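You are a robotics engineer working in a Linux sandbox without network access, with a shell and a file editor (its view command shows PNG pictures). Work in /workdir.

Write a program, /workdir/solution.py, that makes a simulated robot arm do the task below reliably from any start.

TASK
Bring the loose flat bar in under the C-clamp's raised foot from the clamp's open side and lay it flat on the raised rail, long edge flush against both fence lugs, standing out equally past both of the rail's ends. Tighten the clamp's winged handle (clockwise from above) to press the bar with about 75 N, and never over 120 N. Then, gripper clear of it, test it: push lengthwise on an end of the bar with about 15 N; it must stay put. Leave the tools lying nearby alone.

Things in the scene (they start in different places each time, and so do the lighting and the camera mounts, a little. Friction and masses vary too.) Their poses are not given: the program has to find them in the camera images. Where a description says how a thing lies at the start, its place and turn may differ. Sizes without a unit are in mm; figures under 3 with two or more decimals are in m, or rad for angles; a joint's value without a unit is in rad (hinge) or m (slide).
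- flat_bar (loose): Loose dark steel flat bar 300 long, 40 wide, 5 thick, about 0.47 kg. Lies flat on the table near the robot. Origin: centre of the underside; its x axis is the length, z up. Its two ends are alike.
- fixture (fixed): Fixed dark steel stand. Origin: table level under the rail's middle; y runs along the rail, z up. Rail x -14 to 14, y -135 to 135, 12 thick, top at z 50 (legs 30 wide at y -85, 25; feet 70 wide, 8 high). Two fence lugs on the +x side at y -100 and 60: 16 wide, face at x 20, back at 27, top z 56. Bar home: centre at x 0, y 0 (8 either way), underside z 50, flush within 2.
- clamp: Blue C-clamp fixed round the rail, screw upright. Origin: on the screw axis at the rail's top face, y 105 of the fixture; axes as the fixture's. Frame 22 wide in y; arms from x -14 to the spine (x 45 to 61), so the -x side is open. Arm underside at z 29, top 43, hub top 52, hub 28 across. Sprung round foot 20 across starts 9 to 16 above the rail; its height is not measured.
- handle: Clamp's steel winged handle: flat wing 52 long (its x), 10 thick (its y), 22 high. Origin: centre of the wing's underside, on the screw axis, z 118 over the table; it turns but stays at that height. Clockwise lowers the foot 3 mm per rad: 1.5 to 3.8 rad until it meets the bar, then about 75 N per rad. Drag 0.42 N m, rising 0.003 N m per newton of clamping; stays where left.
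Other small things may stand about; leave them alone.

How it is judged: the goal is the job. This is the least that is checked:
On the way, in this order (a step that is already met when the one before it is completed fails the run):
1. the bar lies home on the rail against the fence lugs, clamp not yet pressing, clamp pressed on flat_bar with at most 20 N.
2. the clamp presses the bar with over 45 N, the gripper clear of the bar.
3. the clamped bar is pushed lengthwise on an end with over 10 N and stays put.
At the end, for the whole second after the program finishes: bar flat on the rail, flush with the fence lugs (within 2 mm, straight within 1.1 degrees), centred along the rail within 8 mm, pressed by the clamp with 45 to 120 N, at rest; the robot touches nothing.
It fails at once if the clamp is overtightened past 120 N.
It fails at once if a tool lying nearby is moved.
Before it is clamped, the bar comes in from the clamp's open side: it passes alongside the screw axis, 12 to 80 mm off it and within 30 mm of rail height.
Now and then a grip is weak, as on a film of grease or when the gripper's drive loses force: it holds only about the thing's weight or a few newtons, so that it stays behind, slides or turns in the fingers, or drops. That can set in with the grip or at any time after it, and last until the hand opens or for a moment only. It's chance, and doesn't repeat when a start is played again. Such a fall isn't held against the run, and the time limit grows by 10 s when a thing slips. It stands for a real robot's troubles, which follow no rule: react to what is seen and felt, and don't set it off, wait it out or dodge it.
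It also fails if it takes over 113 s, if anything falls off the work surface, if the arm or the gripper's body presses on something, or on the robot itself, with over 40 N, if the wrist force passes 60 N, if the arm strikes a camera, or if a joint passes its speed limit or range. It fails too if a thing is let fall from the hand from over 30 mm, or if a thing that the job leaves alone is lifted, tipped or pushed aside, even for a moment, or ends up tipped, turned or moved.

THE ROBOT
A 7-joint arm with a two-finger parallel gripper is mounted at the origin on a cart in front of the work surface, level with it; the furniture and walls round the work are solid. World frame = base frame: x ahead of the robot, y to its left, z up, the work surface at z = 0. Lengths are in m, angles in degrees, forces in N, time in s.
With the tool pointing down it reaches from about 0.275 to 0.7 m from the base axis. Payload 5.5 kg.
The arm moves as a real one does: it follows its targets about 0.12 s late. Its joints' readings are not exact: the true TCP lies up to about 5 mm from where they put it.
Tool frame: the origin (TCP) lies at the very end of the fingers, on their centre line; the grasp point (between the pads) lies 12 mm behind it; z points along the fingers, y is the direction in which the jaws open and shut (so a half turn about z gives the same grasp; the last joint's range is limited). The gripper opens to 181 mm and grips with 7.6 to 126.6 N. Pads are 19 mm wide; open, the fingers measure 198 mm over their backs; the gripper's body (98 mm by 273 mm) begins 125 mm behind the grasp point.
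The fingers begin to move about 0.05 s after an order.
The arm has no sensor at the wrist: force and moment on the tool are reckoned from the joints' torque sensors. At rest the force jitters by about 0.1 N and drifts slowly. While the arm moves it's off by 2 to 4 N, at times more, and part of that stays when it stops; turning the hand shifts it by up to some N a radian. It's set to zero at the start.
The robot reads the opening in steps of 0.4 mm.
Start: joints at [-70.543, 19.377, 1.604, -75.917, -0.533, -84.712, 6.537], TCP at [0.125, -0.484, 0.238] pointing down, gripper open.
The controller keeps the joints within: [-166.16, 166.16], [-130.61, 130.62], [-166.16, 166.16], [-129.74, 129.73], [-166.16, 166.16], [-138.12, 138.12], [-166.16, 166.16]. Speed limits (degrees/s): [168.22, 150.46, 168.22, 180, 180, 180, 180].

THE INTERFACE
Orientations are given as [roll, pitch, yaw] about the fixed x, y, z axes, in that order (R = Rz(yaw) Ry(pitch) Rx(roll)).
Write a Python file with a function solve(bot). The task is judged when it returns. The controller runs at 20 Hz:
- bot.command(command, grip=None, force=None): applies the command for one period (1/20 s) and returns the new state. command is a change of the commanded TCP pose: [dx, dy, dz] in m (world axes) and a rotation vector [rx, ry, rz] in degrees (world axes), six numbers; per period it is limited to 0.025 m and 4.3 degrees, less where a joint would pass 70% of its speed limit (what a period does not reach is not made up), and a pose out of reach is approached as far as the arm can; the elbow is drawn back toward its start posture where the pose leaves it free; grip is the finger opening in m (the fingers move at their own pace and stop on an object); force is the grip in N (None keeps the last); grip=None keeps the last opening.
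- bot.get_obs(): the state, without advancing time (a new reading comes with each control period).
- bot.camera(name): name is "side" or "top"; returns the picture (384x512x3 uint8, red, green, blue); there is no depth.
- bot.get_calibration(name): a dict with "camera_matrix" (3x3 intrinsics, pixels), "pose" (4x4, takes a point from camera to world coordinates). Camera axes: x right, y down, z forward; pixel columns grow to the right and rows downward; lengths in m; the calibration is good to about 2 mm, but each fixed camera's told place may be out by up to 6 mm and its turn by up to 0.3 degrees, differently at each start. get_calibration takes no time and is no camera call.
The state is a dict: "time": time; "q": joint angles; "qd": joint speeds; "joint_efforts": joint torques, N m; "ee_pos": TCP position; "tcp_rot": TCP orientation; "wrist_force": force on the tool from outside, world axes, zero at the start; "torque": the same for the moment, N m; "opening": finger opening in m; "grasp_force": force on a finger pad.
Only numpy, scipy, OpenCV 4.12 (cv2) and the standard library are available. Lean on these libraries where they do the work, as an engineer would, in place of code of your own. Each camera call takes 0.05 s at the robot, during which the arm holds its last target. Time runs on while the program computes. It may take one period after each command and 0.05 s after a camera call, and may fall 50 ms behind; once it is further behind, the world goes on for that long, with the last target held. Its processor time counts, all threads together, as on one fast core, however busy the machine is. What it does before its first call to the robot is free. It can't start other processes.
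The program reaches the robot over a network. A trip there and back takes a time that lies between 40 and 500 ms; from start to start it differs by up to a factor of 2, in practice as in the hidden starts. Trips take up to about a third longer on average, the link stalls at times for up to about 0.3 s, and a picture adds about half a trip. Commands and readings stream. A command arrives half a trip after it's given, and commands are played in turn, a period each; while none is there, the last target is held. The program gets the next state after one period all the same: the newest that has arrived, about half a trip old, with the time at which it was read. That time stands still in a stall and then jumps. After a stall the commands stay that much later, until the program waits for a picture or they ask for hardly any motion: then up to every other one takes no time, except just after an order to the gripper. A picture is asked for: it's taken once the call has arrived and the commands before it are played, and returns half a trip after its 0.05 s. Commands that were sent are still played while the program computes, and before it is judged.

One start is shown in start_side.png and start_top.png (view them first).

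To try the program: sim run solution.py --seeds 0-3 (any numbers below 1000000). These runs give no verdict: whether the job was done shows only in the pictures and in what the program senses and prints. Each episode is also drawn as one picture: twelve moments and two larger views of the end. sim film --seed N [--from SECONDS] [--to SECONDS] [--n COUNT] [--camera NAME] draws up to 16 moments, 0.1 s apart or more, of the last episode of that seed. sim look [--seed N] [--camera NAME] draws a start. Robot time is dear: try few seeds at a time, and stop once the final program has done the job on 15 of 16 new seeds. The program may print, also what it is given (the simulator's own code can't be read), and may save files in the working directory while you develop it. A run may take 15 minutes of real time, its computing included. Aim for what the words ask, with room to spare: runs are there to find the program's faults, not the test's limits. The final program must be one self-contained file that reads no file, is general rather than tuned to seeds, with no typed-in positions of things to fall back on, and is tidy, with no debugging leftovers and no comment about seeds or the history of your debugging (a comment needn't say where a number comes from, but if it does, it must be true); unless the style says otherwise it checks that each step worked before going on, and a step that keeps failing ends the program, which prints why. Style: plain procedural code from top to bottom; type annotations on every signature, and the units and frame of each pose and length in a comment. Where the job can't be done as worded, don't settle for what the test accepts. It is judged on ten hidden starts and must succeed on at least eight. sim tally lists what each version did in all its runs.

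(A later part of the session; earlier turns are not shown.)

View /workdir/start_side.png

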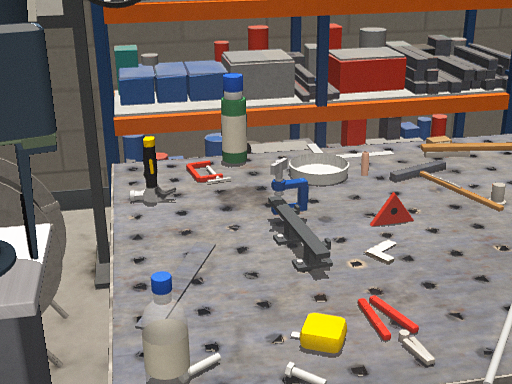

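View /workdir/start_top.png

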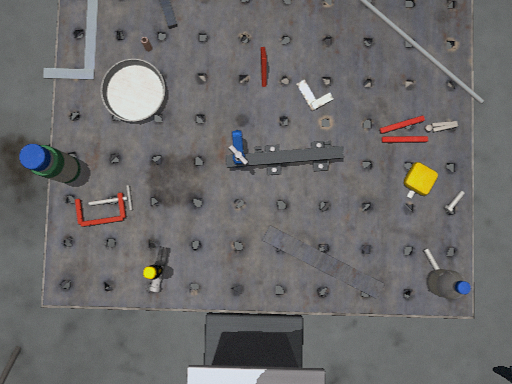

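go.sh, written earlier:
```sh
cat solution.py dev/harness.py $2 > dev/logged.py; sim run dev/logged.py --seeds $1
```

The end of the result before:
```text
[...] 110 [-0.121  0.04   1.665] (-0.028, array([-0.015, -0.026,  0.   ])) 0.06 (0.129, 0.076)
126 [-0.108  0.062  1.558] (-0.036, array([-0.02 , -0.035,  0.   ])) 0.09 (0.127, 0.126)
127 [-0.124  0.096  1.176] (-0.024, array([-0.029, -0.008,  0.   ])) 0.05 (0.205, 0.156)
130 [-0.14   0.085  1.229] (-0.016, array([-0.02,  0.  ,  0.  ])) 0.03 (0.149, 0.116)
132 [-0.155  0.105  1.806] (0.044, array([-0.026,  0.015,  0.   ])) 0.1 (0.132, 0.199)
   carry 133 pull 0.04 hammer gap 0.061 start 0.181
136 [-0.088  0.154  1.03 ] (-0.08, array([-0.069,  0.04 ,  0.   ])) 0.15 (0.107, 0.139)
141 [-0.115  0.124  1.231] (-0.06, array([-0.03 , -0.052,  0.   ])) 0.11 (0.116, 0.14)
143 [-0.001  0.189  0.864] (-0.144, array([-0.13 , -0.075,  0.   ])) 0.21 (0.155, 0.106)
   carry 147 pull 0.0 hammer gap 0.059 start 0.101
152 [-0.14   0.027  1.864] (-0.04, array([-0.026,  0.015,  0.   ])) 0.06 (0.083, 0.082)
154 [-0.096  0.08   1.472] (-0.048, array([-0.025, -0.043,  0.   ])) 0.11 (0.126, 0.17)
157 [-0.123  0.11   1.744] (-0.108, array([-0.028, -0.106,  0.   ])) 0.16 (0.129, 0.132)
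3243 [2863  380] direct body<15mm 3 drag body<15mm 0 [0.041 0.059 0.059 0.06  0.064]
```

```bash
cd /workdir && sim run solution.py --seeds 306 | grep -v drawn; sim tally | tail -1
```

```text
seed 306: ran (84.85 s, 1.29 s of it while the program computed)
  peaks (forces smoothed over 0.04 s; joint_speed as a share of its limit): {'wrist_N': 24.12, 'joint_speed': 0.42}
  printed:
    The bar is against the lugs, +2.5 mm from the rail's middle.
    The clamp presses with about 73 N.
    The bar stayed put under 14.7 N (the fingers gave 0.4 mm).
1 run
version 22, solution.py as it stands: 1 runs, on seeds 306; peak wrist force 24 N, highest fall 0 mm, largest shift of a thing to be left alone 0 mm
```

```bash
cd /workdir && sed -n '36,60p;138,225p' solution.py; sim run solution.py --seeds 500-507 | grep -v drawn; sim tally | tail -1
```

```text
)], dtype=np.float32)

# Fixture, clamp and handle (m, fixture frame).
RAIL_TOP = 0.050
SCREW = np.array([0.0, 0.105])
CLAMP_TOP = 0.093
WING_LENGTH, WING_THICKNESS, WING_TOP = 0.052, 0.010, 0.140
BOLTS = np.array([[x, y, 0.012] for x in (-0.025, 0.025) for y in (-0.085, 0.025)])
CLAMP_ARM = np.array([[x, SCREW[1], CLAMP_TOP] for x in (0.030, 0.040, 0.050, 0.056)])
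# Outlines seen from above, as [x, y, half size in x, half size in y].
FEET_OUTLINE = np.array([[0.0, -0.085, 0.035, 0.016], [0.0, 0.025, 0.035, 0.016]])
FIXTURE_OUTLINE = np.array([
    *FEET_OUTLINE,
    [0.000, 0.000, 0.014, 0.135],    # rail
    [0.020, -0.100, 0.007, 0.008],   # lug
    [0.020, 0.060, 0.007, 0.008],    # lug
    [0.025, 0.105, 0.040, 0.014],    # clamp
])
STAGING_X = -0.065   # the bar's centre before it slides in: beside the rail and the feet
SLIDE_GAP = 0.002    # the bar's underside over the rail; the foot leaves it 4 mm at least
TOOL_MARGIN = (0.025, 0.08)   # from a dragged bar, or the gripper's body, to the tools: least, wanted
HOME_TOLERANCE = np.array([0.0035, 0.0045, 0.035])   # of the bar's flat pose as seen on the rail

# The screw.
FREE_TURN = (1.5, 3.8)     # rad until the foot meets the bar: least, most
    return to_world(pose, np.stack(np.meshgrid(x, y), axis=-1).reshape(-1, 2))


def fixture_gap(points: Array, outline: Array = FIXTURE_OUTLINE) -> float:
    """Least distance in m, seen from above, from points [x, y] (fixture frame) to the fixture."""
    outside = np.abs(points[:, None] - outline[:, :2]) - outline[:, 2:]
    return float(np.linalg.norm(np.maximum(outside, 0.0), axis=2).min())


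def rectangle_gap(pose: Array, half: Array, points: Array) -> float:
    """Least distance in m from points [x, y] to a rectangle (flat pose in their frame, half sizes)."""
    outside = np.maximum(np.abs(to_local(pose, points)) - half, 0.0)
    return float(np.linalg.norm(outside, axis=-1).min(initial=np.inf))


def hand_pose(bar: Array, offset: float) -> Array:
    """Flat pose of a hand that grips the bar `offset` m from its middle, in the frame of `bar`."""
    return np.r_[to_world(bar, np.array([offset, 0.0])), bar[2]]


def hand_has_room(hand: Array) -> bool:
    """Whether the hand can go down to the table at a flat pose (fixture frame).

    The fingers must miss the fixture, and the gripper's body, which comes as low as the handle's
    top, must miss the wing.
    """
    fingers = np.array([PAD_WIDTH / 2, BAR_OPENING / 2 + FINGER_THICKNESS])
    return (rectangle_gap(hand, BODY_HALF, SCREW) > WING_LENGTH / 2 + 0.005
            and fixture_gap(footprint(hand, fingers)) > 0.003)


def grasp_offset(path: list[Array], limit: float) -> Optional[float]:
    """The place nearest the bar's middle (m along its x, `limit` at most) where it can be held.

    `path` has the flat poses (fixture frame) that the bar is to take on the table.
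    """
    offsets = sorted(0.004 * np.arange(-(limit // 0.004), limit // 0.004 + 1), key=abs)
    return next((float(offset) for offset in offsets
                 if all(hand_has_room(hand_pose(bar, offset)) for bar in path[::-1])), None)


def drag_path(bar: Array, step: Array) -> Optional[list[Array]]:
    """Flat poses (fixture frame) from `bar` by this step until its middle is well free to be gripped."""
    for count in range(1, 20):
        if grasp_offset([bar + count * step], CARRY_OFFSET) is not None:
            return [bar + index * step for index in range(count + 2)]
    return None


def plan_drag(bar: Array, tools: Array) -> Optional[tuple[float, Array]]:
    """A short drag, well away from the tools, that frees the middle of the bar for the hand.

    Takes the bar's flat pose and points [x, y] on the tools, in the fixture frame. Returns where
    to grip (m along the bar's x) and the bar's flat pose after the drag; None if there is no way.
    """
    best, plan = np.inf, None
    for heading in np.radians(np.arange(-45.0, 106.0, 15.0)):   # from the fixture's -x toward its -y
        path = drag_path(bar, -0.01 * np.array([np.cos(heading), np.sin(heading), 0.0]))
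        if path is None or any(fixture_gap(footprint(pose, BAR_HALF), FEET_OUTLINE) < 0.006 for pose in path[1:]):
            continue
        offset = grasp_offset(path, BAR_HALF[0])
        if offset is None:
            continue
        hands = [hand_pose(pose, offset) for pose in path] + [path[-1]]   # in the drag, and at the next grip
        gap = min([rectangle_gap(pose, BAR_HALF, tools) for pose in path]
                  + [rectangle_gap(hand, BODY_HALF, tools) for hand in hands])
        cost = 0.01 * len(path) + 0.5 * abs(offset) + 20 * max(TOOL_MARGIN[1] - gap, 0.0)
        if gap > TOOL_MARGIN[0] and cost < best:
            best, plan = cost, (offset, path[-1])
    return plan


def way_is_clear(bar: Array) -> bool:
    """Whether the bar can go straight from a flat pose (fixture frame) to the staging pose."""
    staging = np.array([STAGING_X, 0.0, bar[2] + wrap(np.pi / 2 - bar[2], np.pi)])
    return all(fixture_gap(footprint(pose, BAR_HALF)) > 0.006 for pose in np.linspace(bar, staging, 12))


# ---------------------------------------------------------------- vision

def project(cal: dict, points: Array) -> Array:
    """Pixels [column, row] of world points [x, y, z]."""
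    inverse = np.linalg.inv(cal["pose"])
    rays = (points @ inverse[:3, :3].T + inverse[:3, 3]) @ np.asarray(cal["camera_matrix"]).T
    return rays[..., :2] / rays[..., 2:]


def plane_to_pixels(cal: dict, frame: Array, z: float) -> Array:
seed 500: ran (73.29 s, 1.08 s of it while the program computed)
  peaks (forces smoothed over 0.04 s; joint_speed as a share of its limit): {'wrist_N': 29.81, 'joint_speed': 0.42}
  printed:
    The bar is against the lugs, -0.5 mm from the rail's middle.
    The clamp presses with about 72 N.
    The bar stayed put under 14.5 N (the fingers gave 0.2 mm).
seed 501: ran (71.48 s, 1.16 s of it while the program computed)
  peaks (forces smoothed over 0.04 s; joint_speed as a share of its limit): {'wrist_N': 20.79, 'joint_speed': 0.42}
  printed:
    The bar is against the lugs, +1.5 mm from the rail's middle.
    The clamp presses with about 72 N.
    The bar stayed put under 16.1 N (the fingers gave 0.3 mm).
seed 502: stopped at 32.66 s: the force at the wrist passed 60 N (32.66 s, 1.14 s of it while the program computed)
  peaks (forces smoothed over 0.04 s; joint_speed as a share of its limit): {'wrist_N': 61.16, 'joint_speed': 0.41}
seed 503: ran (81.76 s, 1.95 s of it while the program computed)
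  peaks (forces smoothed over 0.04 s; joint_speed as a share of its limit): {'wrist_N': 29.27, 'joint_speed': 0.42}
  printed:
    The bar is not where it should be: looking for it.
    The bar is against the lugs, -2.6 mm from the rail's middle.
    The clamp presses with about 72 N.
    The bar stayed put under 14.5 N (the fingers gave 0.3 mm).
seed 504: ran (74.23 s, 1.18 s of it while the program computed)
  peaks (forces smoothed over 0.04 s; joint_speed as a share of its limit): {'wrist_N': 22.75, 'joint_speed': 0.5}
  printed:
    The bar is against the lugs, +1.5 mm from the rail's middle.
    The clamp presses with about 73 N.
    The bar stayed put under 14.8 N (the fingers gave 0.3 mm).
seed 505: ran (68.7 s, 1.2 s of it while the program computed)
  peaks (forces smoothed over 0.04 s; joint_speed as a share of its limit): {'wrist_N': 24.46, 'joint_speed': 0.47}
  printed:
    The bar is against the lugs, -0.6 mm from the rail's middle.
    The clamp presses with about 72 N.
    The bar stayed put under 14.6 N (the fingers gave 0.2 mm).
seed 506: stopped at 30.91 s: the force at the wrist passed 60 N (30.91 s, 1.2 s of it while the program computed)
  peaks (forces smoothed over 0.04 s; joint_speed as a share of its limit): {'wrist_N': 63.27, 'joint_speed': 0.41}
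seed 507: ran (77.08 s, 1.23 s of it while the program computed)
  peaks (forces smoothed over 0.04 s; joint_speed as a share of its limit): {'wrist_N': 25.13, 'joint_speed': 0.42}
  printed:
    The bar is against the lugs, +0.4 mm from the rail's middle.
    The clamp presses with about 72 N.
    The bar stayed put under 16.4 N (the fingers gave 0.3 mm).
8 run
version 22, solution.py as it stands: 9 runs, on seeds 306,500-507; peak wrist force 63 N, highest fall 0 mm, largest shift of a thing to be left alone 0 mm
```

```bash
cd /workdir && sim film --seed 502 --from 22 --to 32.7 --n 12 --camera side;  sim film --seed 506 --from 21 --to 31 --n 12 --camera side; ls -t pics/film* | head -8; cat dev/go.sh dev/harness.py dev/unstream.py dev/plot.py
```

```text
picture: /workdir/pics/part_40_502.png
picture: /workdir/pics/part_41_506.png
pics/film_96_507.png
pics/film_96_506.png
pics/film_96_505.png
pics/film_96_504.png
pics/film_96_503.png
pics/film_96_502.png
pics/film_96_501.png
pics/film_96_500.png
cat solution.py dev/harness.py $2 > dev/logged.py; sim run dev/logged.py --seeds $1

import pickle as _pk, sys as _sys, traceback as _tb
_solve = solve
class _Bot:
    def __init__(s,b): s.b=b;s.log=[];s.pics=[];s.arm=None;s.f=open('/workdir/data/stream.bin','wb',0)
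    def get_obs(s): return s.b.get_obs()
    def get_calibration(s,n): return s.b.get_calibration(n)
    def camera(s,n):
        p=s.b.camera(n);s.pics.append((n,len(s.log),p,s.b.get_calibration(n)));_pk.dump(s.pics,open('/workdir/data/streampics.pkl','wb'));return p
    def command(s,c,grip=None,force=None):
        f=_sys._getframe(1);names=[]
        while f and f.f_code.co_name!='solve':
            if 'arm' in f.f_locals: s.arm=f.f_locals['arm']
            names.append(f.f_code.co_name);f=f.f_back
        names=[n for n in names[::-1] if n not in('tick','readings','do_job')]
        if 'inject' in globals(): grip,force=inject(s,names,grip,force)
        o=s.b.command(c,grip,force)
        s.log.append(('/'.join(names[:1] if names[0]!='place_bar' else names[1:2]),s.arm.target.copy(),o));s.f.write(_pk.dumps(s.log[-1]));return o
def solve(bot):
    b=_Bot(bot);key=int(abs(bot.get_calibration('top')['pose'][0][3])*1e7)%100000
    print('key',key)
    try: _solve(b)
    except Exception: print(_tb.format_exc())
    _pk.dump(globals().get('DBG'),open(f'/workdir/data/dbg{key}.pkl','wb'));_pk.dump(b.log,open(f'/workdir/data/log{key}.pkl','wb'));_pk.dump(b.pics,open(f'/workdir/data/pics{key}.pkl','wb'))
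import pickle
f=open('data/stream.bin','rb');L=[]
try:
    while 1:L.append(pickle.load(f))
except Exception: pass
pickle.dump(L,open('data/log.pkl','wb'))
import pickle,numpy as np,sys,cv2
L=pickle.load(open(sys.argv[1],'rb'))
if len(sys.argv)>2: L=[l for l in L if float(sys.argv[2])<=l[2]['time']<=float(sys.argv[3])]
t=np.array([l[2]['time'] for l in L]);g=lambda k:np.array([l[2][k] for l in L]);T=np.array([l[1] for l in L])
rows=[('F',g('wrist_force')),('M',g('torque')[:,:2]),('Mz',g('torque')[:,2:]),('err mm',np.clip((g('ee_pos')-T[:,:3])*1e3,-4,4)),('open,gf',np.c_[g('opening')*1e3,g('grasp_force')]),('q',g('q'))]
W,H=1700,200;im=np.full((H*len(rows)+30,W+60,3),255,np.uint8)
C=[(0,0,220),(0,150,0),(220,0,0),(0,150,200),(200,0,200),(150,150,0),(0,0,0)]
X=50+(t-t[0])/(t[-1]-t[0])*W
tx=lambda s,x,y,c=(0,0,0):cv2.putText(im,s,(int(x),int(y)),0,.4,c,1,cv2.LINE_AA)
for s in range(int(t[0])+1,int(t[-1])+1,max(1,int((t[-1]-t[0])/40))): tx(str(s),np.interp(s,t,X),H*len(rows)+20)
k=0
for i in range(1,len(L)):
    if L[i][0]!=L[i-1][0]: cv2.line(im,(int(X[i]),0),(int(X[i]),H*len(rows)),(190,190,190));tx(L[i][0],X[i],10+12*(k%3));k+=1
for r,(n,y) in enumerate(rows):
    lo,hi=y.min(),y.max()+1e-6;Y=lambda v:r*H+H-8-(v-lo)/(hi-lo)*(H-16)
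    st=10**np.floor(np.log10((hi-lo)/2));st*=(1 if (hi-lo)/st<9 else 2)
    for v in np.arange(np.ceil(lo/st)*st,hi,st): cv2.line(im,(50,int(Y(v))),(W+50,int(Y(v))),(225,225,225));tx(f'{v:.3g}' if abs(v)>1e-9 else '0',0,Y(v)+4)
    tx(n,60,r*H+50);cv2.line(im,(0,r*H),(W+60,r*H),(0,0,0))
    for j in range(y.shape[1]): cv2.polylines(im,[np.c_[X,Y(y[:,j])].astype(np.int32)],False,C[j],1,cv2.LINE_AA)
cv2.imwrite('/tmp/p.png',im)
```

View /workdir/pics/film_96_502.png

View /workdir/pics/film_96_506.png

View /workdir/pics/part_40_502.png

View /workdir/pics/part_41_506.png

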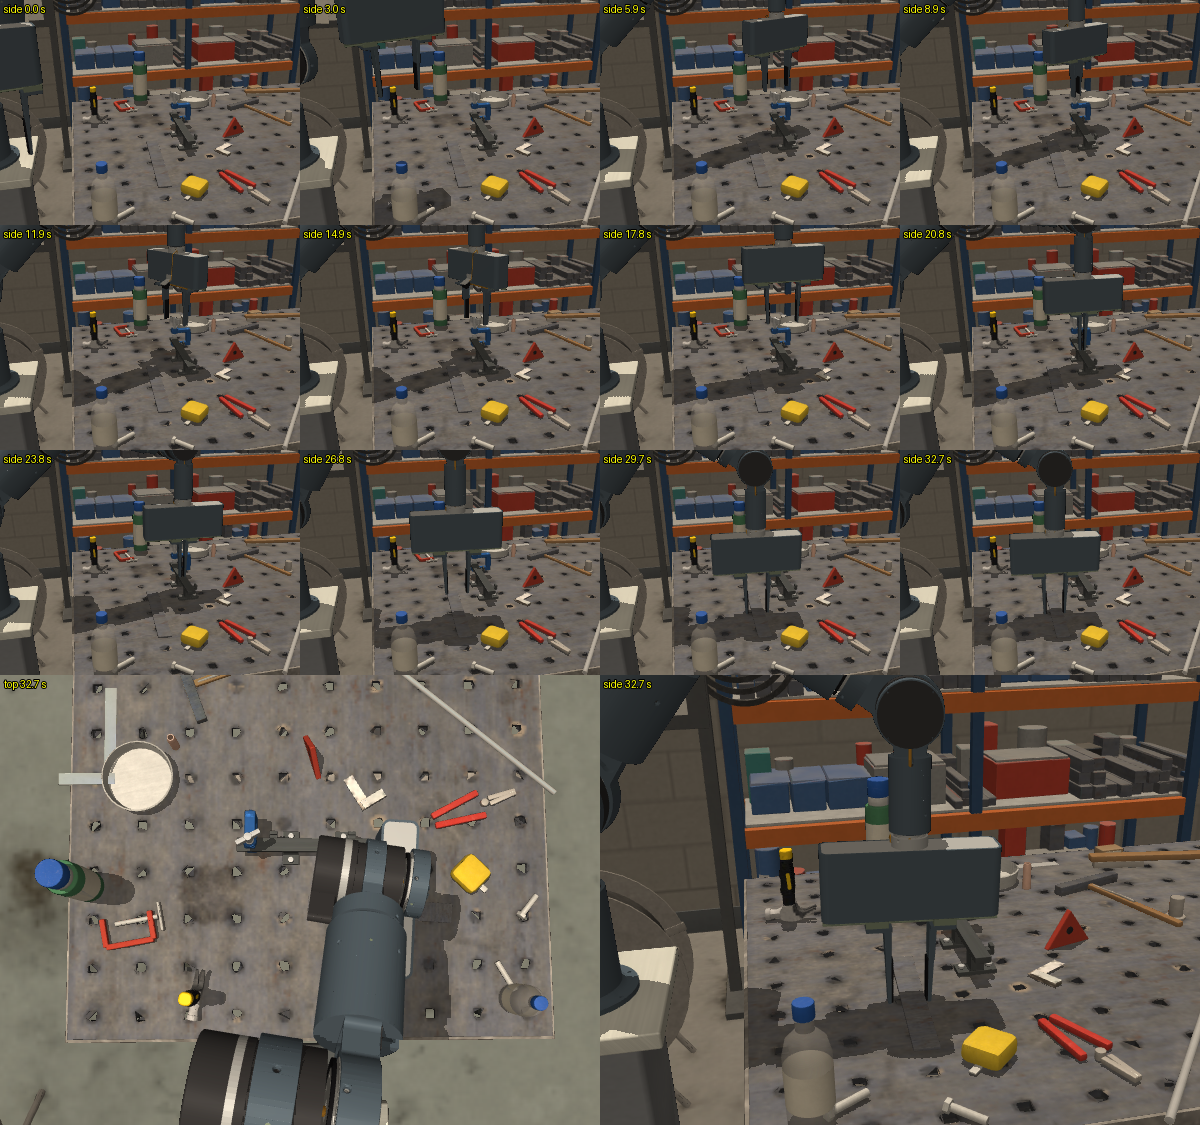

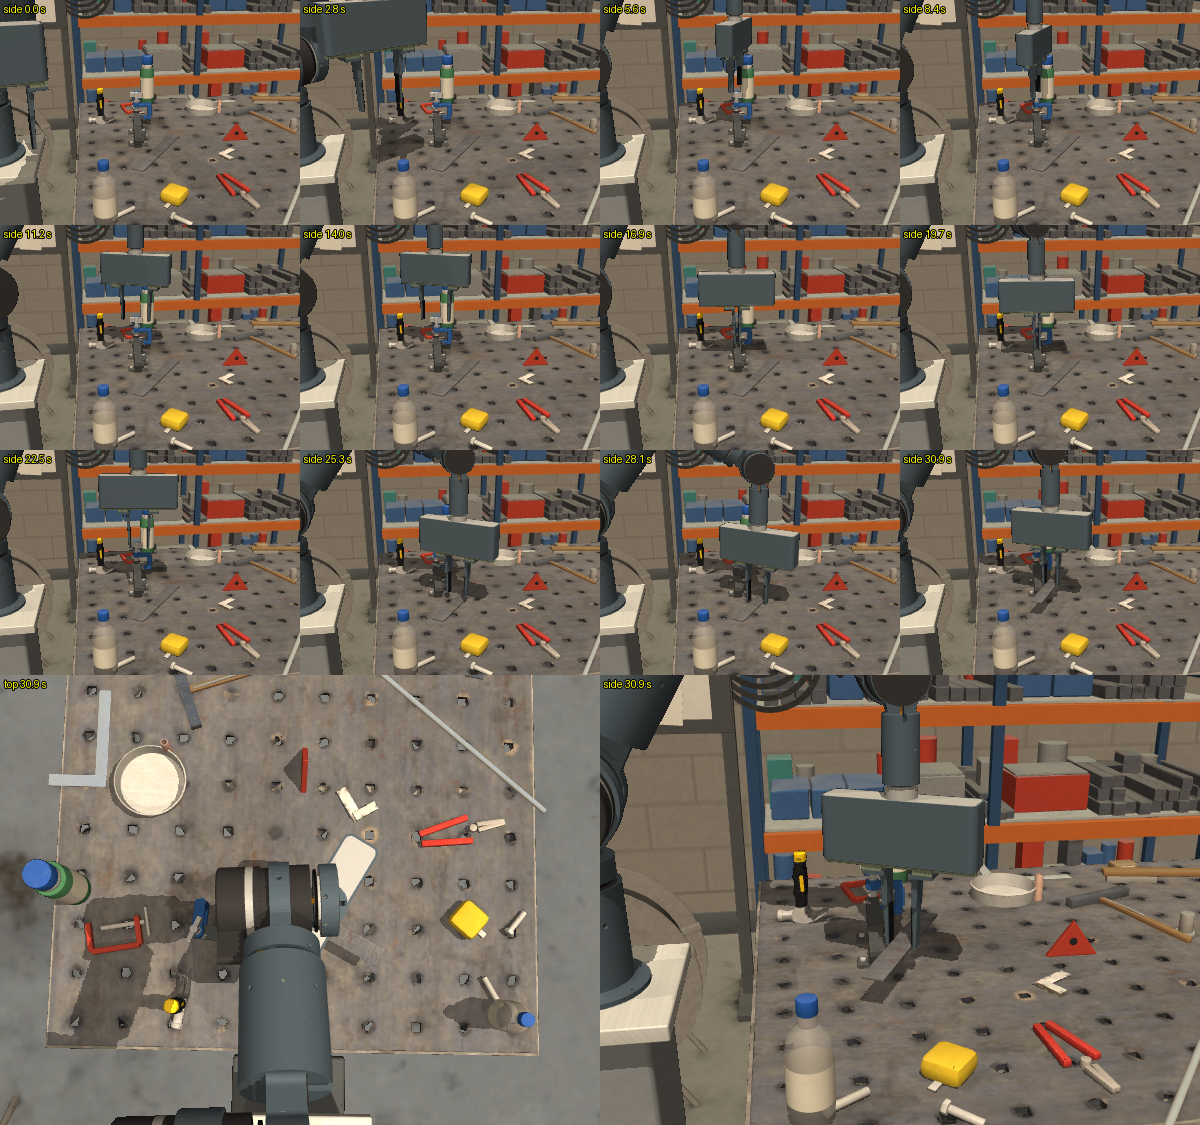

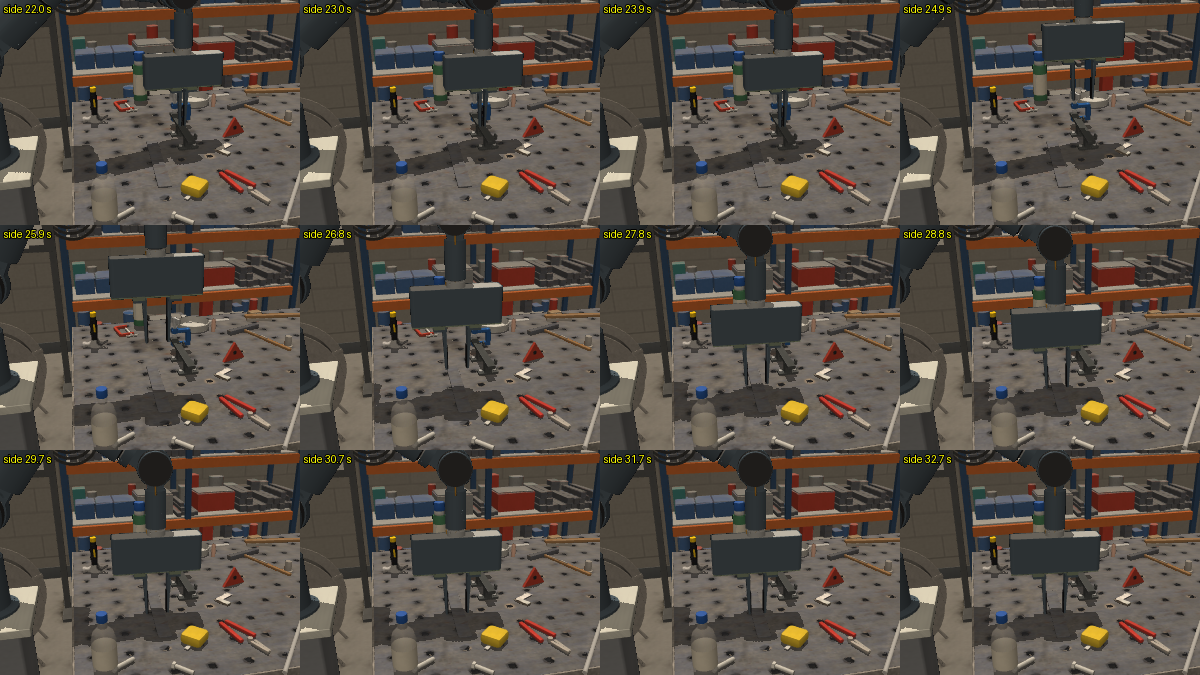

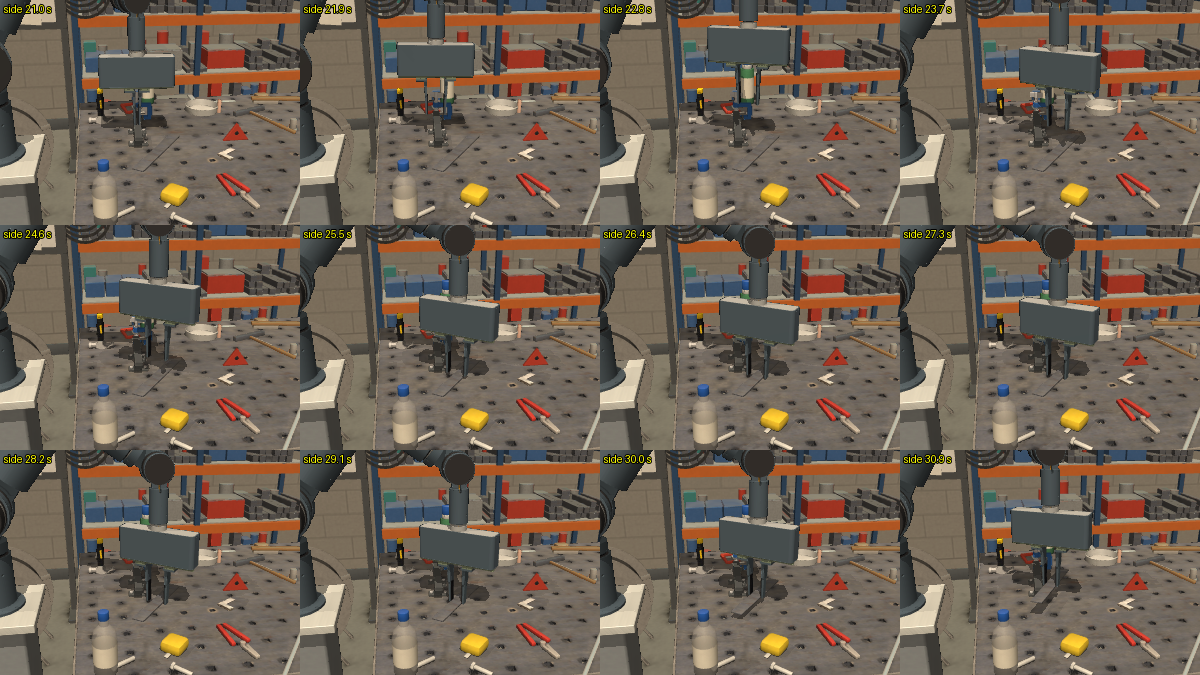

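```bash
cd /workdir && sh dev/go.sh 502 | grep -v drawn; python3 dev/unstream.py; python3 - <<'E'
import pickle,numpy as np
np.set_printoptions(precision=1,suppress=True,linewidth=160)
L=pickle.load(open('/workdir/data/log.pkl','rb'))
for n,t,o in L:
    if 22.5<o['time']<24.6 or 27.5<o['time']<33.5: print(n,round(o['time'],2),t[:3]*1e3,np.array(o['ee_pos'])*1e3,np.array(o['wrist_force']),round(o['opening']*1e3,1),round(o['grasp_force'],2))
r,cal=pickle.load(open('/workdir/data/dist.pkl','rb'))
print([x for x in r if x[1] is None or x[2] is None])
E
```

```text
seed 502: stopped at 32.69 s: the force at the wrist passed 60 N (32.69 s, 1.12 s of it while the program computed)
  peaks (forces smoothed over 0.04 s; joint_speed as a share of its limit): {'wrist_N': 60.27, 'joint_speed': 0.41}
  printed:
    key 53256
1 run
survey 22.52 [677.    4.9  50.4] [677.    4.5  52.2] [ 2.2  0.1 -0.9] 6.0 0.0
survey 22.57 [677.    4.9  50.3] [677.    4.5  52.1] [ 2.2  0.1 -0.9] 6.0 0.0
survey 22.62 [677.    4.9  50.2] [677.    4.5  52. ] [ 2.2  0.2 -0.8] 6.0 0.0
survey 22.68 [677.    4.9  50.1] [677.    4.6  51.9] [ 2.3  0.3 -0.9] 6.0 0.0
survey 22.73 [677.    4.9  49.9] [677.    4.6  51.7] [ 2.3  0.3 -0.9] 6.0 0.0
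survey 22.77 [677.    4.9  49.8] [677.    4.5  51.6] [ 2.3  0.3 -0.5] 6.0 0.0
survey 22.82 [677.    4.9  49.7] [677.    4.5  51.5] [ 2.5  0.2 -0.5] 6.0 0.0
survey 22.87 [677.    4.9  49.6] [677.    4.6  51.4] [ 2.7  0.2 -0.7] 6.0 0.0
survey 22.91 [677.    4.9  49.4] [677.    4.6  51.3] [ 2.8  0.3 -0.8] 6.0 0.0
survey 22.97 [677.    4.9  49.3] [677.    4.5  51.1] [ 2.6  0.3 -0.8] 6.0 0.0
survey 23.02 [677.    4.9  49.2] [677.    4.6  51. ] [ 2.6  0.6 -0.7] 6.0 0.0
survey 23.06 [677.    4.9  49.1] [677.    4.5  50.9] [ 2.6  0.4 -0.8] 6.0 0.0
survey 23.12 [677.    4.9  48.9] [677.    4.6  50.7] [ 2.6  0.6 -1. ] 6.0 0.0
survey 23.18 [677.    4.9  48.8] [677.    4.6  50.6] [ 2.5  0.7 -1. ] 6.0 0.0
survey 23.23 [677.    4.9  48.7] [677.    4.5  50.5] [ 2.7  0.8 -1. ] 6.0 0.0
survey 23.27 [677.    4.9  48.6] [677.    4.6  50.4] [ 2.6  0.7 -1. ] 6.0 0.0
survey 23.32 [677.    4.9  48.4] [677.    4.6  50.2] [ 2.7  0.3 -0.8] 6.0 0.0
survey 23.36 [677.    4.9  48.3] [677.    4.6  50.1] [ 2.6  0.5 -0.6] 6.0 0.0
survey 23.43 [677.    4.9  48.2] [677.    4.5  50. ] [ 2.8  0.5 -0.5] 6.0 0.0
survey 23.47 [677.    4.9  48.1] [677.    4.6  49.9] [ 2.7  0.3 -0.4] 6.0 0.0
survey 23.52 [677.    4.9  47.9] [677.    4.6  49.8] [ 2.5  0.4 -0.3] 6.0 0.0
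survey 23.57 [677.    4.9  47.8] [677.    4.5  49.6] [ 2.7  0.4 -0.5] 6.0 0.0
survey 23.62 [677.    4.9  47.7] [677.    4.6  49.5] [ 2.7  0.5 -0.5] 6.0 0.0
survey 23.68 [677.    4.9  47.6] [677.    4.6  49.4] [ 2.7  0.6 -0.6] 6.0 0.0
survey 23.72 [677.    4.9  47.4] [677.    4.5  49.3] [ 2.5  0.6 -0.7] 6.0 0.0
survey 23.77 [677.    4.9  47.3] [677.    4.5  49.2] [2.2 0.7 1.3] 6.0 1.1
survey 23.82 [677.    4.9  50. ] [677.    4.5  49.1] [1.4 1.3 6.3] 6.0 3.52
carry_to_rail 23.88 [677.    4.9  53. ] [677.    4.5  49.1] [ 0.2  1.5 10.1] 6.0 5.43
carry_to_rail 23.92 [677.    4.9  54.3] [677.    4.6  49.1] [0.5 1.3 8.5] 6.0 4.53
carry_to_rail 23.96 [677.    4.9  58. ] [677.    4.5  49.1] [-0.7  1.3  8.4] 6.0 4.56
carry_to_rail 24.02 [677.    4.9  63.8] [677.    4.5  49.1] [-1.   2.  13.6] 6.0 7.14
carry_to_rail 24.07 [677.    4.9  71.2] [677.    4.5  49.1] [-2.   2.1 16.2] 6.0 8.48
carry_to_rail 24.12 [677.    4.9  79.9] [677.    4.5  49.1] [-1.5  1.7 12.6] 6.0 6.66
carry_to_rail 24.18 [677.    4.9  89.6] [677.2   4.6  49.3] [ 1.8  0.4 -0.9] 6.7 0.0
carry_to_rail 24.22 [677.    4.9  99.8] [677.5   4.7  49.7] [ 3.   0.2 -1.2] 12.1 0.0
carry_to_rail 24.27 [677.    4.9 110.2] [676.    4.8  50.7] [ 2.1  1.6 -0.6] 22.7 0.0
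carry_to_rail 24.32 [677.    4.9 120.4] [674.1   4.6  52.1] [ 0.6  1.1 -1.7] 31.2 0.0
carry_to_rail 24.38 [677.    4.9 130. ] [673.    4.5  56.4] [ 0.4  1.5 -2.3] 44.0 0.0
carry_to_rail 24.43 [677.    4.9 138.8] [673.6   4.4  62.7] [ 0.1  0.7 -2. ] 52.9 0.0
carry_to_rail 24.47 [677.    4.9 146.2] [674.4   4.4  69.3] [ 0.3  1.1 -0.6] 55.7 0.0
carry_to_rail 24.52 [677.    4.9 151.9] [675.2   4.4  78.3] [ 1.6  1.  -1. ] 57.2 0.0
carry_to_rail 24.56 [677.    4.9 155.7] [675.5   4.4  86.3] [ 0.4 -0.7 -0.8] 57.5 0.0
carry_to_rail 27.52 [ 551.6 -146.4   11.5] [ 551.8 -146.8   47.4] [ 0.7  0.8 -0.3] 57.9 0.0
carry_to_rail 27.57 [ 551.6 -146.4    9.4] [ 551.3 -146.8   41.9] [ 0.   0.6 -0.3] 57.9 0.0
carry_to_rail 27.62 [ 551.6 -146.4    7.9] [ 551.1 -146.8   35.4] [0.9 0.7 0.3] 57.9 0.0
carry_to_rail 27.68 [ 551.6 -146.4    6.8] [ 551.  -146.5   28.3] [1.3 1.3 0.5] 57.9 0.0
carry_to_rail 27.73 [ 551.6 -146.4    5.9] [ 550.9 -146.5   22.7] [2.  0.2 0.4] 57.9 0.0
carry_to_rail 27.76 [ 551.6 -146.4    5.2] [ 550.8 -146.4   19.4] [ 1.7 -0.3 -0.3] 57.9 0.0
carry_to_rail 27.82 [ 551.6 -146.4    4.7] [ 550.6 -146.4   14.1] [ 0.2  0.5 -0.5] 57.9 0.0
carry_to_rail 27.88 [ 551.6 -146.4    4.3] [ 550.7 -146.5   11.4] [ 0.3  0.  -0.2] 57.9 0.0
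carry_to_rail 27.92 [ 551.6 -146.4    3.9] [ 550.9 -146.5    9.8] [ 1.2  0.6 -0.6] 57.9 0.0
carry_to_rail 27.97 [ 551.6 -146.4    3.6] [ 551.2 -146.6    8.5] [ 0.6  0.7 -0. ] 57.9 0.0
carry_to_rail 28.01 [ 551.6 -146.4    3.4] [ 551.5 -146.7    7.8] [ 0.7  1.1 -0.1] 57.9 0.0
carry_to_rail 28.07 [ 551.6 -146.4    3.1] [ 551.8 -146.7    7. ] [ 1.1  1.3 -0.1] 57.9 0.0
carry_to_rail 28.12 [ 551.6 -146.4    2.9] [ 551.9 -146.8    6.4] [1.  1.2 0. ] 57.9 0.0
carry_to_rail 28.15 [ 551.6 -146.4    2.7] [ 552.  -146.8    6.1] [ 0.7  0.8 -0.2] 57.9 0.0
carry_to_rail 28.23 [ 551.6 -146.4    2.5] [ 552.  -146.8    5.3] [ 0.6  0.6 -0.1] 57.9 0.0
carry_to_rail 28.27 [ 551.6 -146.4    2.3] [ 551.9 -146.8    4.9] [ 0.6  0.6 -0.1] 57.9 0.0
carry_to_rail 28.32 [ 551.6 -146.4    2.2] [ 551.9 -146.7    4.5] [ 0.4  0.3 -0.3] 57.9 0.0
carry_to_rail 28.38 [ 551.6 -146.4    2. ] [ 551.8 -146.7    4.1] [ 0.6  0.6 -0.1] 57.9 0.0
carry_to_rail 28.42 [ 551.6 -146.4    1.9] [ 551.8 -146.7    3.9] [ 0.5  0.6 -0.2] 57.9 0.0
carry_to_rail 28.48 [ 551.6 -146.4    1.7] [ 551.8 -146.7    3.6] [ 0.3  0.8 -0.5] 57.9 0.0
carry_to_rail 28.52 [ 551.6 -146.4    1.6] [ 551.7 -146.7    3.3] [ 0.5  0.8 -0.4] 57.9 0.0
carry_to_rail 28.56 [ 551.6 -146.4    1.5] [ 551.7 -146.7    3.2] [ 0.5  0.7 -0.3] 57.9 0.0
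carry_to_rail 28.62 [ 551.6 -146.4    1.3] [ 551.7 -146.7    2.9] [ 0.8  0.7 -0.6] 57.9 0.0
carry_to_rail 28.67 [ 551.6 -146.4    1.2] [ 551.7 -146.7    2.8] [ 0.6  0.8 -0.5] 57.9 0.0
carry_to_rail 28.73 [ 551.6 -146.4    1.1] [ 551.7 -146.7    2.6] [ 0.6  0.9 -0.4] 57.9 0.0
carry_to_rail 28.77 [ 551.6 -146.4    1. ] [ 551.7 -146.7    2.4] [ 0.9  1.  -0.6] 57.9 0.0
carry_to_rail 28.82 [ 551.6 -146.4    0.9] [ 551.7 -146.7    2.2] [ 0.9  0.8 -0.8] 57.9 0.0
carry_to_rail 28.88 [ 551.6 -146.4    0.9] [ 551.6 -146.7    2.1] [ 1.1  0.9 -0.6] 57.9 0.0
carry_to_rail 28.91 [ 551.6 -146.4    0.8] [ 551.7 -146.7    2. ] [ 1.1  0.9 -0.5] 57.9 0.0
carry_to_rail 28.97 [ 551.6 -146.4    0.7] [ 551.7 -146.7    1.8] [ 1.2  1.1 -0.6] 57.9 0.0
carry_to_rail 29.02 [ 551.6 -146.4    0.6] [ 551.7 -146.7    1.7] [ 1.1  1.3 -0.4] 57.9 0.0
carry_to_rail 29.07 [ 551.6 -146.4    0.6] [ 551.7 -146.7    1.6] [ 0.8  1.1 -0.3] 57.9 0.0
carry_to_rail 29.12 [ 551.6 -146.4    0.5] [ 551.7 -146.7    1.5] [ 0.8  1.  -0.2] 57.9 0.0
carry_to_rail 29.18 [ 551.6 -146.4    0.4] [ 551.7 -146.7    1.4] [ 0.9  1.  -0.3] 57.9 0.0
carry_to_rail 29.23 [ 551.6 -146.4    0.3] [ 551.6 -146.7    1.3] [ 1.   1.1 -0.1] 57.9 0.0
carry_to_rail 29.27 [ 551.6 -146.4    0.3] [ 551.7 -146.7    1.2] [ 1.   1.2 -0. ] 57.9 0.0
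carry_to_rail 29.32 [ 551.6 -146.4    0.2] [ 551.7 -146.7    1.2] [1.  1.2 0. ] 57.9 0.0
carry_to_rail 29.38 [ 551.6 -146.4    0.1] [ 551.7 -146.7    1.1] [0.9 1.4 0.2] 57.9 0.0
carry_to_rail 29.43 [ 551.6 -146.4    0.1] [ 551.7 -146.7    1. ] [1.1 1.3 0.1] 57.9 0.0
carry_to_rail 29.45 [ 551.6 -146.4   -0. ] [ 551.7 -146.7    1. ] [1.1 1.3 0.1] 57.9 0.0
carry_to_rail 29.51 [ 551.6 -146.4   -0.1] [ 551.7 -146.7    0.9] [1.  1.4 0.2] 57.9 0.0
carry_to_rail 29.57 [ 551.6 -146.4   -0.1] [ 551.7 -146.7    0.8] [1.  1.2 0.3] 57.9 0.0
carry_to_rail 29.62 [ 551.6 -146.4   -0.2] [ 551.7 -146.7    0.7] [1.1 1.2 0.4] 57.9 0.0
carry_to_rail 29.67 [ 551.6 -146.4   -0.3] [ 551.7 -146.7    0.7] [1.  1.3 0.6] 57.9 0.0
carry_to_rail 29.73 [ 551.6 -146.4   -0.4] [ 551.6 -146.7    0.6] [1.  1.4 0.6] 57.9 0.0
carry_to_rail 29.77 [ 551.6 -146.4   -0.4] [ 551.7 -146.7    0.5] [1.  1.3 0.6] 57.9 0.0
carry_to_rail 29.82 [ 551.6 -146.4   -0.5] [ 551.7 -146.7    0.5] [1.1 1.4 0.6] 57.9 0.0
carry_to_rail 29.88 [ 551.6 -146.4   -0.6] [ 551.7 -146.7    0.4] [0.9 1.3 0.7] 57.9 0.0
carry_to_rail 29.92 [ 551.6 -146.4   -0.6] [ 551.7 -146.7    0.3] [0.9 1.3 0.6] 57.9 0.0
carry_to_rail 29.98 [ 551.6 -146.4   -0.7] [ 551.7 -146.7    0.2] [0.8 1.2 0.6] 57.9 0.0
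carry_to_rail 30.02 [ 551.6 -146.4   -0.8] [ 551.7 -146.7    0.2] [0.8 1.3 0.8] 57.9 0.0
carry_to_rail 30.07 [ 551.6 -146.4   -0.8] [ 551.7 -146.7    0.1] [0.7 1.5 0.7] 57.9 0.0
carry_to_rail 30.12 [ 551.6 -146.4   -0.9] [ 551.6 -146.7    0. ] [0.6 1.6 0.9] 57.9 0.0
carry_to_rail 30.18 [ 551.6 -146.4   -1. ] [ 551.7 -146.7   -0. ] [0.5 1.6 1. ] 57.9 0.0
carry_to_rail 30.23 [ 551.6 -146.4   -1.1] [ 551.7 -146.7   -0.1] [0.6 1.8 1. ] 57.9 0.0
carry_to_rail 30.27 [ 551.6 -146.4   -1.1] [ 551.7 -146.7   -0.2] [0.6 1.5 1.2] 57.9 0.0
carry_to_rail 30.3 [ 551.6 -146.4   -1.2] [ 551.6 -146.7   -0.2] [0.5 1.4 1.2] 57.9 0.0
carry_to_rail 30.38 [ 551.6 -146.4   -1.3] [ 551.7 -146.7   -0.3] [0.7 1.4 1.3] 57.9 0.0
carry_to_rail 30.42 [ 551.6 -146.4   -1.3] [ 551.7 -146.7   -0.4] [0.5 1.4 1.4] 57.9 0.0
carry_to_rail 30.48 [ 551.6 -146.4   -1.4] [ 551.7 -146.7   -0.4] [0.6 1.5 1.4] 57.9 0.0
carry_to_rail 30.52 [ 551.6 -146.4   -1.5] [ 551.7 -146.7   -0.5] [0.5 1.4 1.2] 57.9 0.0
carry_to_rail 30.57 [ 551.6 -146.4   -1.5] [ 551.7 -146.7   -0.6] [0.8 1.2 1.2] 57.9 0.0
carry_to_rail 30.62 [ 551.6 -146.4   -1.6] [ 551.7 -146.7   -0.7] [0.8 1.2 1. ] 57.9 0.0
carry_to_rail 30.66 [ 551.6 -146.4   -1.7] [ 551.7 -146.7   -0.7] [0.8 1.1 1.1] 57.9 0.1
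carry_to_rail 30.72 [ 551.6 -146.4   -1.8] [ 551.7 -146.7   -0.7] [0.1 1.6 5.1] 57.9 2.04
carry_to_rail 30.77 [ 551.6 -146.4    0.1] [ 551.7 -146.7   -0.7] [-0.3  1.7  5.7] 57.9 2.32
carry_to_rail 30.8 [ 551.6 -146.4    0.1] [ 551.7 -146.7   -0.8] [-0.6  1.8  6. ] 57.9 2.51
carry_to_rail 30.88 [ 551.6 -146.4    0.1] [ 551.7 -146.7   -0.8] [-1.3  2.3  9. ] 57.9 4.04
carry_to_rail 30.93 [ 551.6 -146.4    0.1] [ 551.7 -146.7   -0.8] [-1.7  2.5 10.5] 57.9 4.75
carry_to_rail 30.98 [ 551.6 -146.4    0.1] [ 551.7 -146.7   -0.8] [-2.1  2.7 11.4] 57.9 5.24
carry_to_rail 31.02 [ 551.6 -146.4    0.1] [ 551.7 -146.7   -0.8] [-2.1  2.9 12.1] 57.9 5.57
carry_to_rail 31.05 [ 551.6 -146.4    0.1] [ 551.7 -146.7   -0.8] [-2.   2.8 12. ] 57.9 5.48
carry_to_rail 31.12 [ 551.6 -146.4    0.1] [ 551.7 -146.7   -0.8] [-2.   2.7 11.9] 57.9 5.46
carry_to_rail 31.17 [ 551.6 -146.4    0.1] [ 551.7 -146.7   -0.8] [-2.1  2.7 11.9] 57.9 5.46
carry_to_rail 31.2 [ 551.6 -146.4    0.1] [ 551.7 -146.7   -0.8] [-2.   2.7 11.9] 57.9 5.46
carry_to_rail 31.27 [ 551.6 -146.4    0.1] [ 551.7 -146.7   -0.8] [-2.1  2.6 11.9] 57.9 5.47
carry_to_rail 31.32 [ 551.6 -146.4    0.1] [ 551.7 -146.7   -0.8] [-2.   2.5 11.9] 57.9 5.46
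carry_to_rail 31.38 [ 551.6 -146.4    0.1] [ 551.7 -146.7   -0.8] [-2.   2.5 11.9] 57.9 5.47
carry_to_rail 31.43 [ 551.6 -146.4    0.1] [ 551.8 -146.7   -0.8] [4.3 0.9 6.8] 53.2 2.82
carry_to_rail 31.46 [ 551.6 -146.4    0.1] [ 551.9 -146.7   -0.8] [6.3 0.9 6.4] 47.6 2.51
carry_to_rail 31.52 [ 551.6 -146.4    0.1] [ 551.8 -146.7   -0.8] [4.1 1.7 3.6] 39.1 46.51
carry_to_rail 31.57 [ 551.6 -146.4    0.1] [ 551.8 -146.7   -0.8] [4.9 0.9 3.9] 39.1 45.83
carry_to_rail 31.62 [ 551.6 -146.4    0.1] [ 551.8 -146.7   -0.8] [4.9 1.1 4. ] 39.1 45.82
carry_to_rail 31.68 [ 551.6 -146.4    0.1] [ 551.8 -146.7   -0.8] [4.9 0.9 4. ] 39.1 45.83
carry_to_rail 31.71 [ 551.6 -146.4    0.6] [ 551.7 -146.7   -0.8] [0.1 0.6 7.6] 39.4 22.69
carry_to_rail 31.77 [ 551.6 -146.4    1.2] [ 551.7 -146.7   -0.8] [-0.1  0.7  7.7] 39.8 11.28
carry_to_rail 31.81 [ 551.6 -146.4    2.2] [ 551.8 -146.7   -0.8] [-0.1  0.7  7.8] 39.8 10.53
carry_to_rail 31.86 [ 551.6 -146.4    2.8] [ 551.7 -146.7   -0.8] [-0.1  0.7  7.7] 39.8 10.15
carry_to_rail 31.93 [ 551.6 -146.4    2.8] [ 551.7 -146.7   -0.8] [-0.1  0.8  7.7] 39.8 10.03
carry_to_rail 31.98 [ 551.6 -146.4    2.8] [ 551.7 -146.7   -0.8] [-0.1  0.7  7.7] 39.8 10.0
carry_to_rail 32.02 [ 551.6 -146.4    2.8] [ 551.7 -146.7   -0.8] [-0.1  0.8  7.7] 39.8 10.0
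carry_to_rail 32.08 [ 551.6 -146.4    2.8] [ 551.7 -146.7   -0.8] [2.1 0.2 6.6] 39.8 9.18
carry_to_rail 32.12 [ 551.6 -146.4    2.8] [ 551.3 -146.7   -0.8] [1.5 0.5 9.3] 39.8 10.51
carry_to_rail 32.17 [ 551.6 -146.4    2.8] [ 550.6 -146.6   -0.8] [ 1.1 -0.1 12.2] 39.8 10.98
carry_to_rail 32.23 [ 551.6 -146.4    2.8] [ 550.3 -146.5   -0.8] [ 1.5 -0.5 13.7] 39.8 10.99
carry_to_rail 32.27 [ 551.6 -146.4    2.8] [ 550.1 -146.5   -0.7] [ 1.4 -0.5 14.5] 39.8 10.7
carry_to_rail 32.33 [ 551.6 -146.4    2.8] [ 550.  -146.5   -0.7] [ 1.8 -0.4 15. ] 39.8 10.48
carry_to_rail 32.38 [ 551.6 -146.4    2.8] [ 549.9 -146.5   -0.7] [ 1.8 -0.5 15. ] 39.8 10.32
carry_to_rail 32.42 [ 551.6 -146.4    2.8] [ 549.9 -146.5   -0.7] [ 1.8 -0.5 15.1] 39.8 10.21
carry_to_rail 32.47 [ 551.6 -146.4    2.8] [ 549.9 -146.4   -0.7] [ 1.7 -0.3 15.2] 39.8 10.15
carry_to_rail 32.52 [ 551.6 -146.4    2.8] [ 549.9 -146.5   -0.7] [ 1.7 -0.3 15.1] 39.8 10.07
carry_to_rail 32.58 [ 551.6 -146.4    2.8] [ 549.9 -146.5   -0.7] [ 1.7 -0.4 15.1] 39.8 10.05
[(111, None, None, None)]
```

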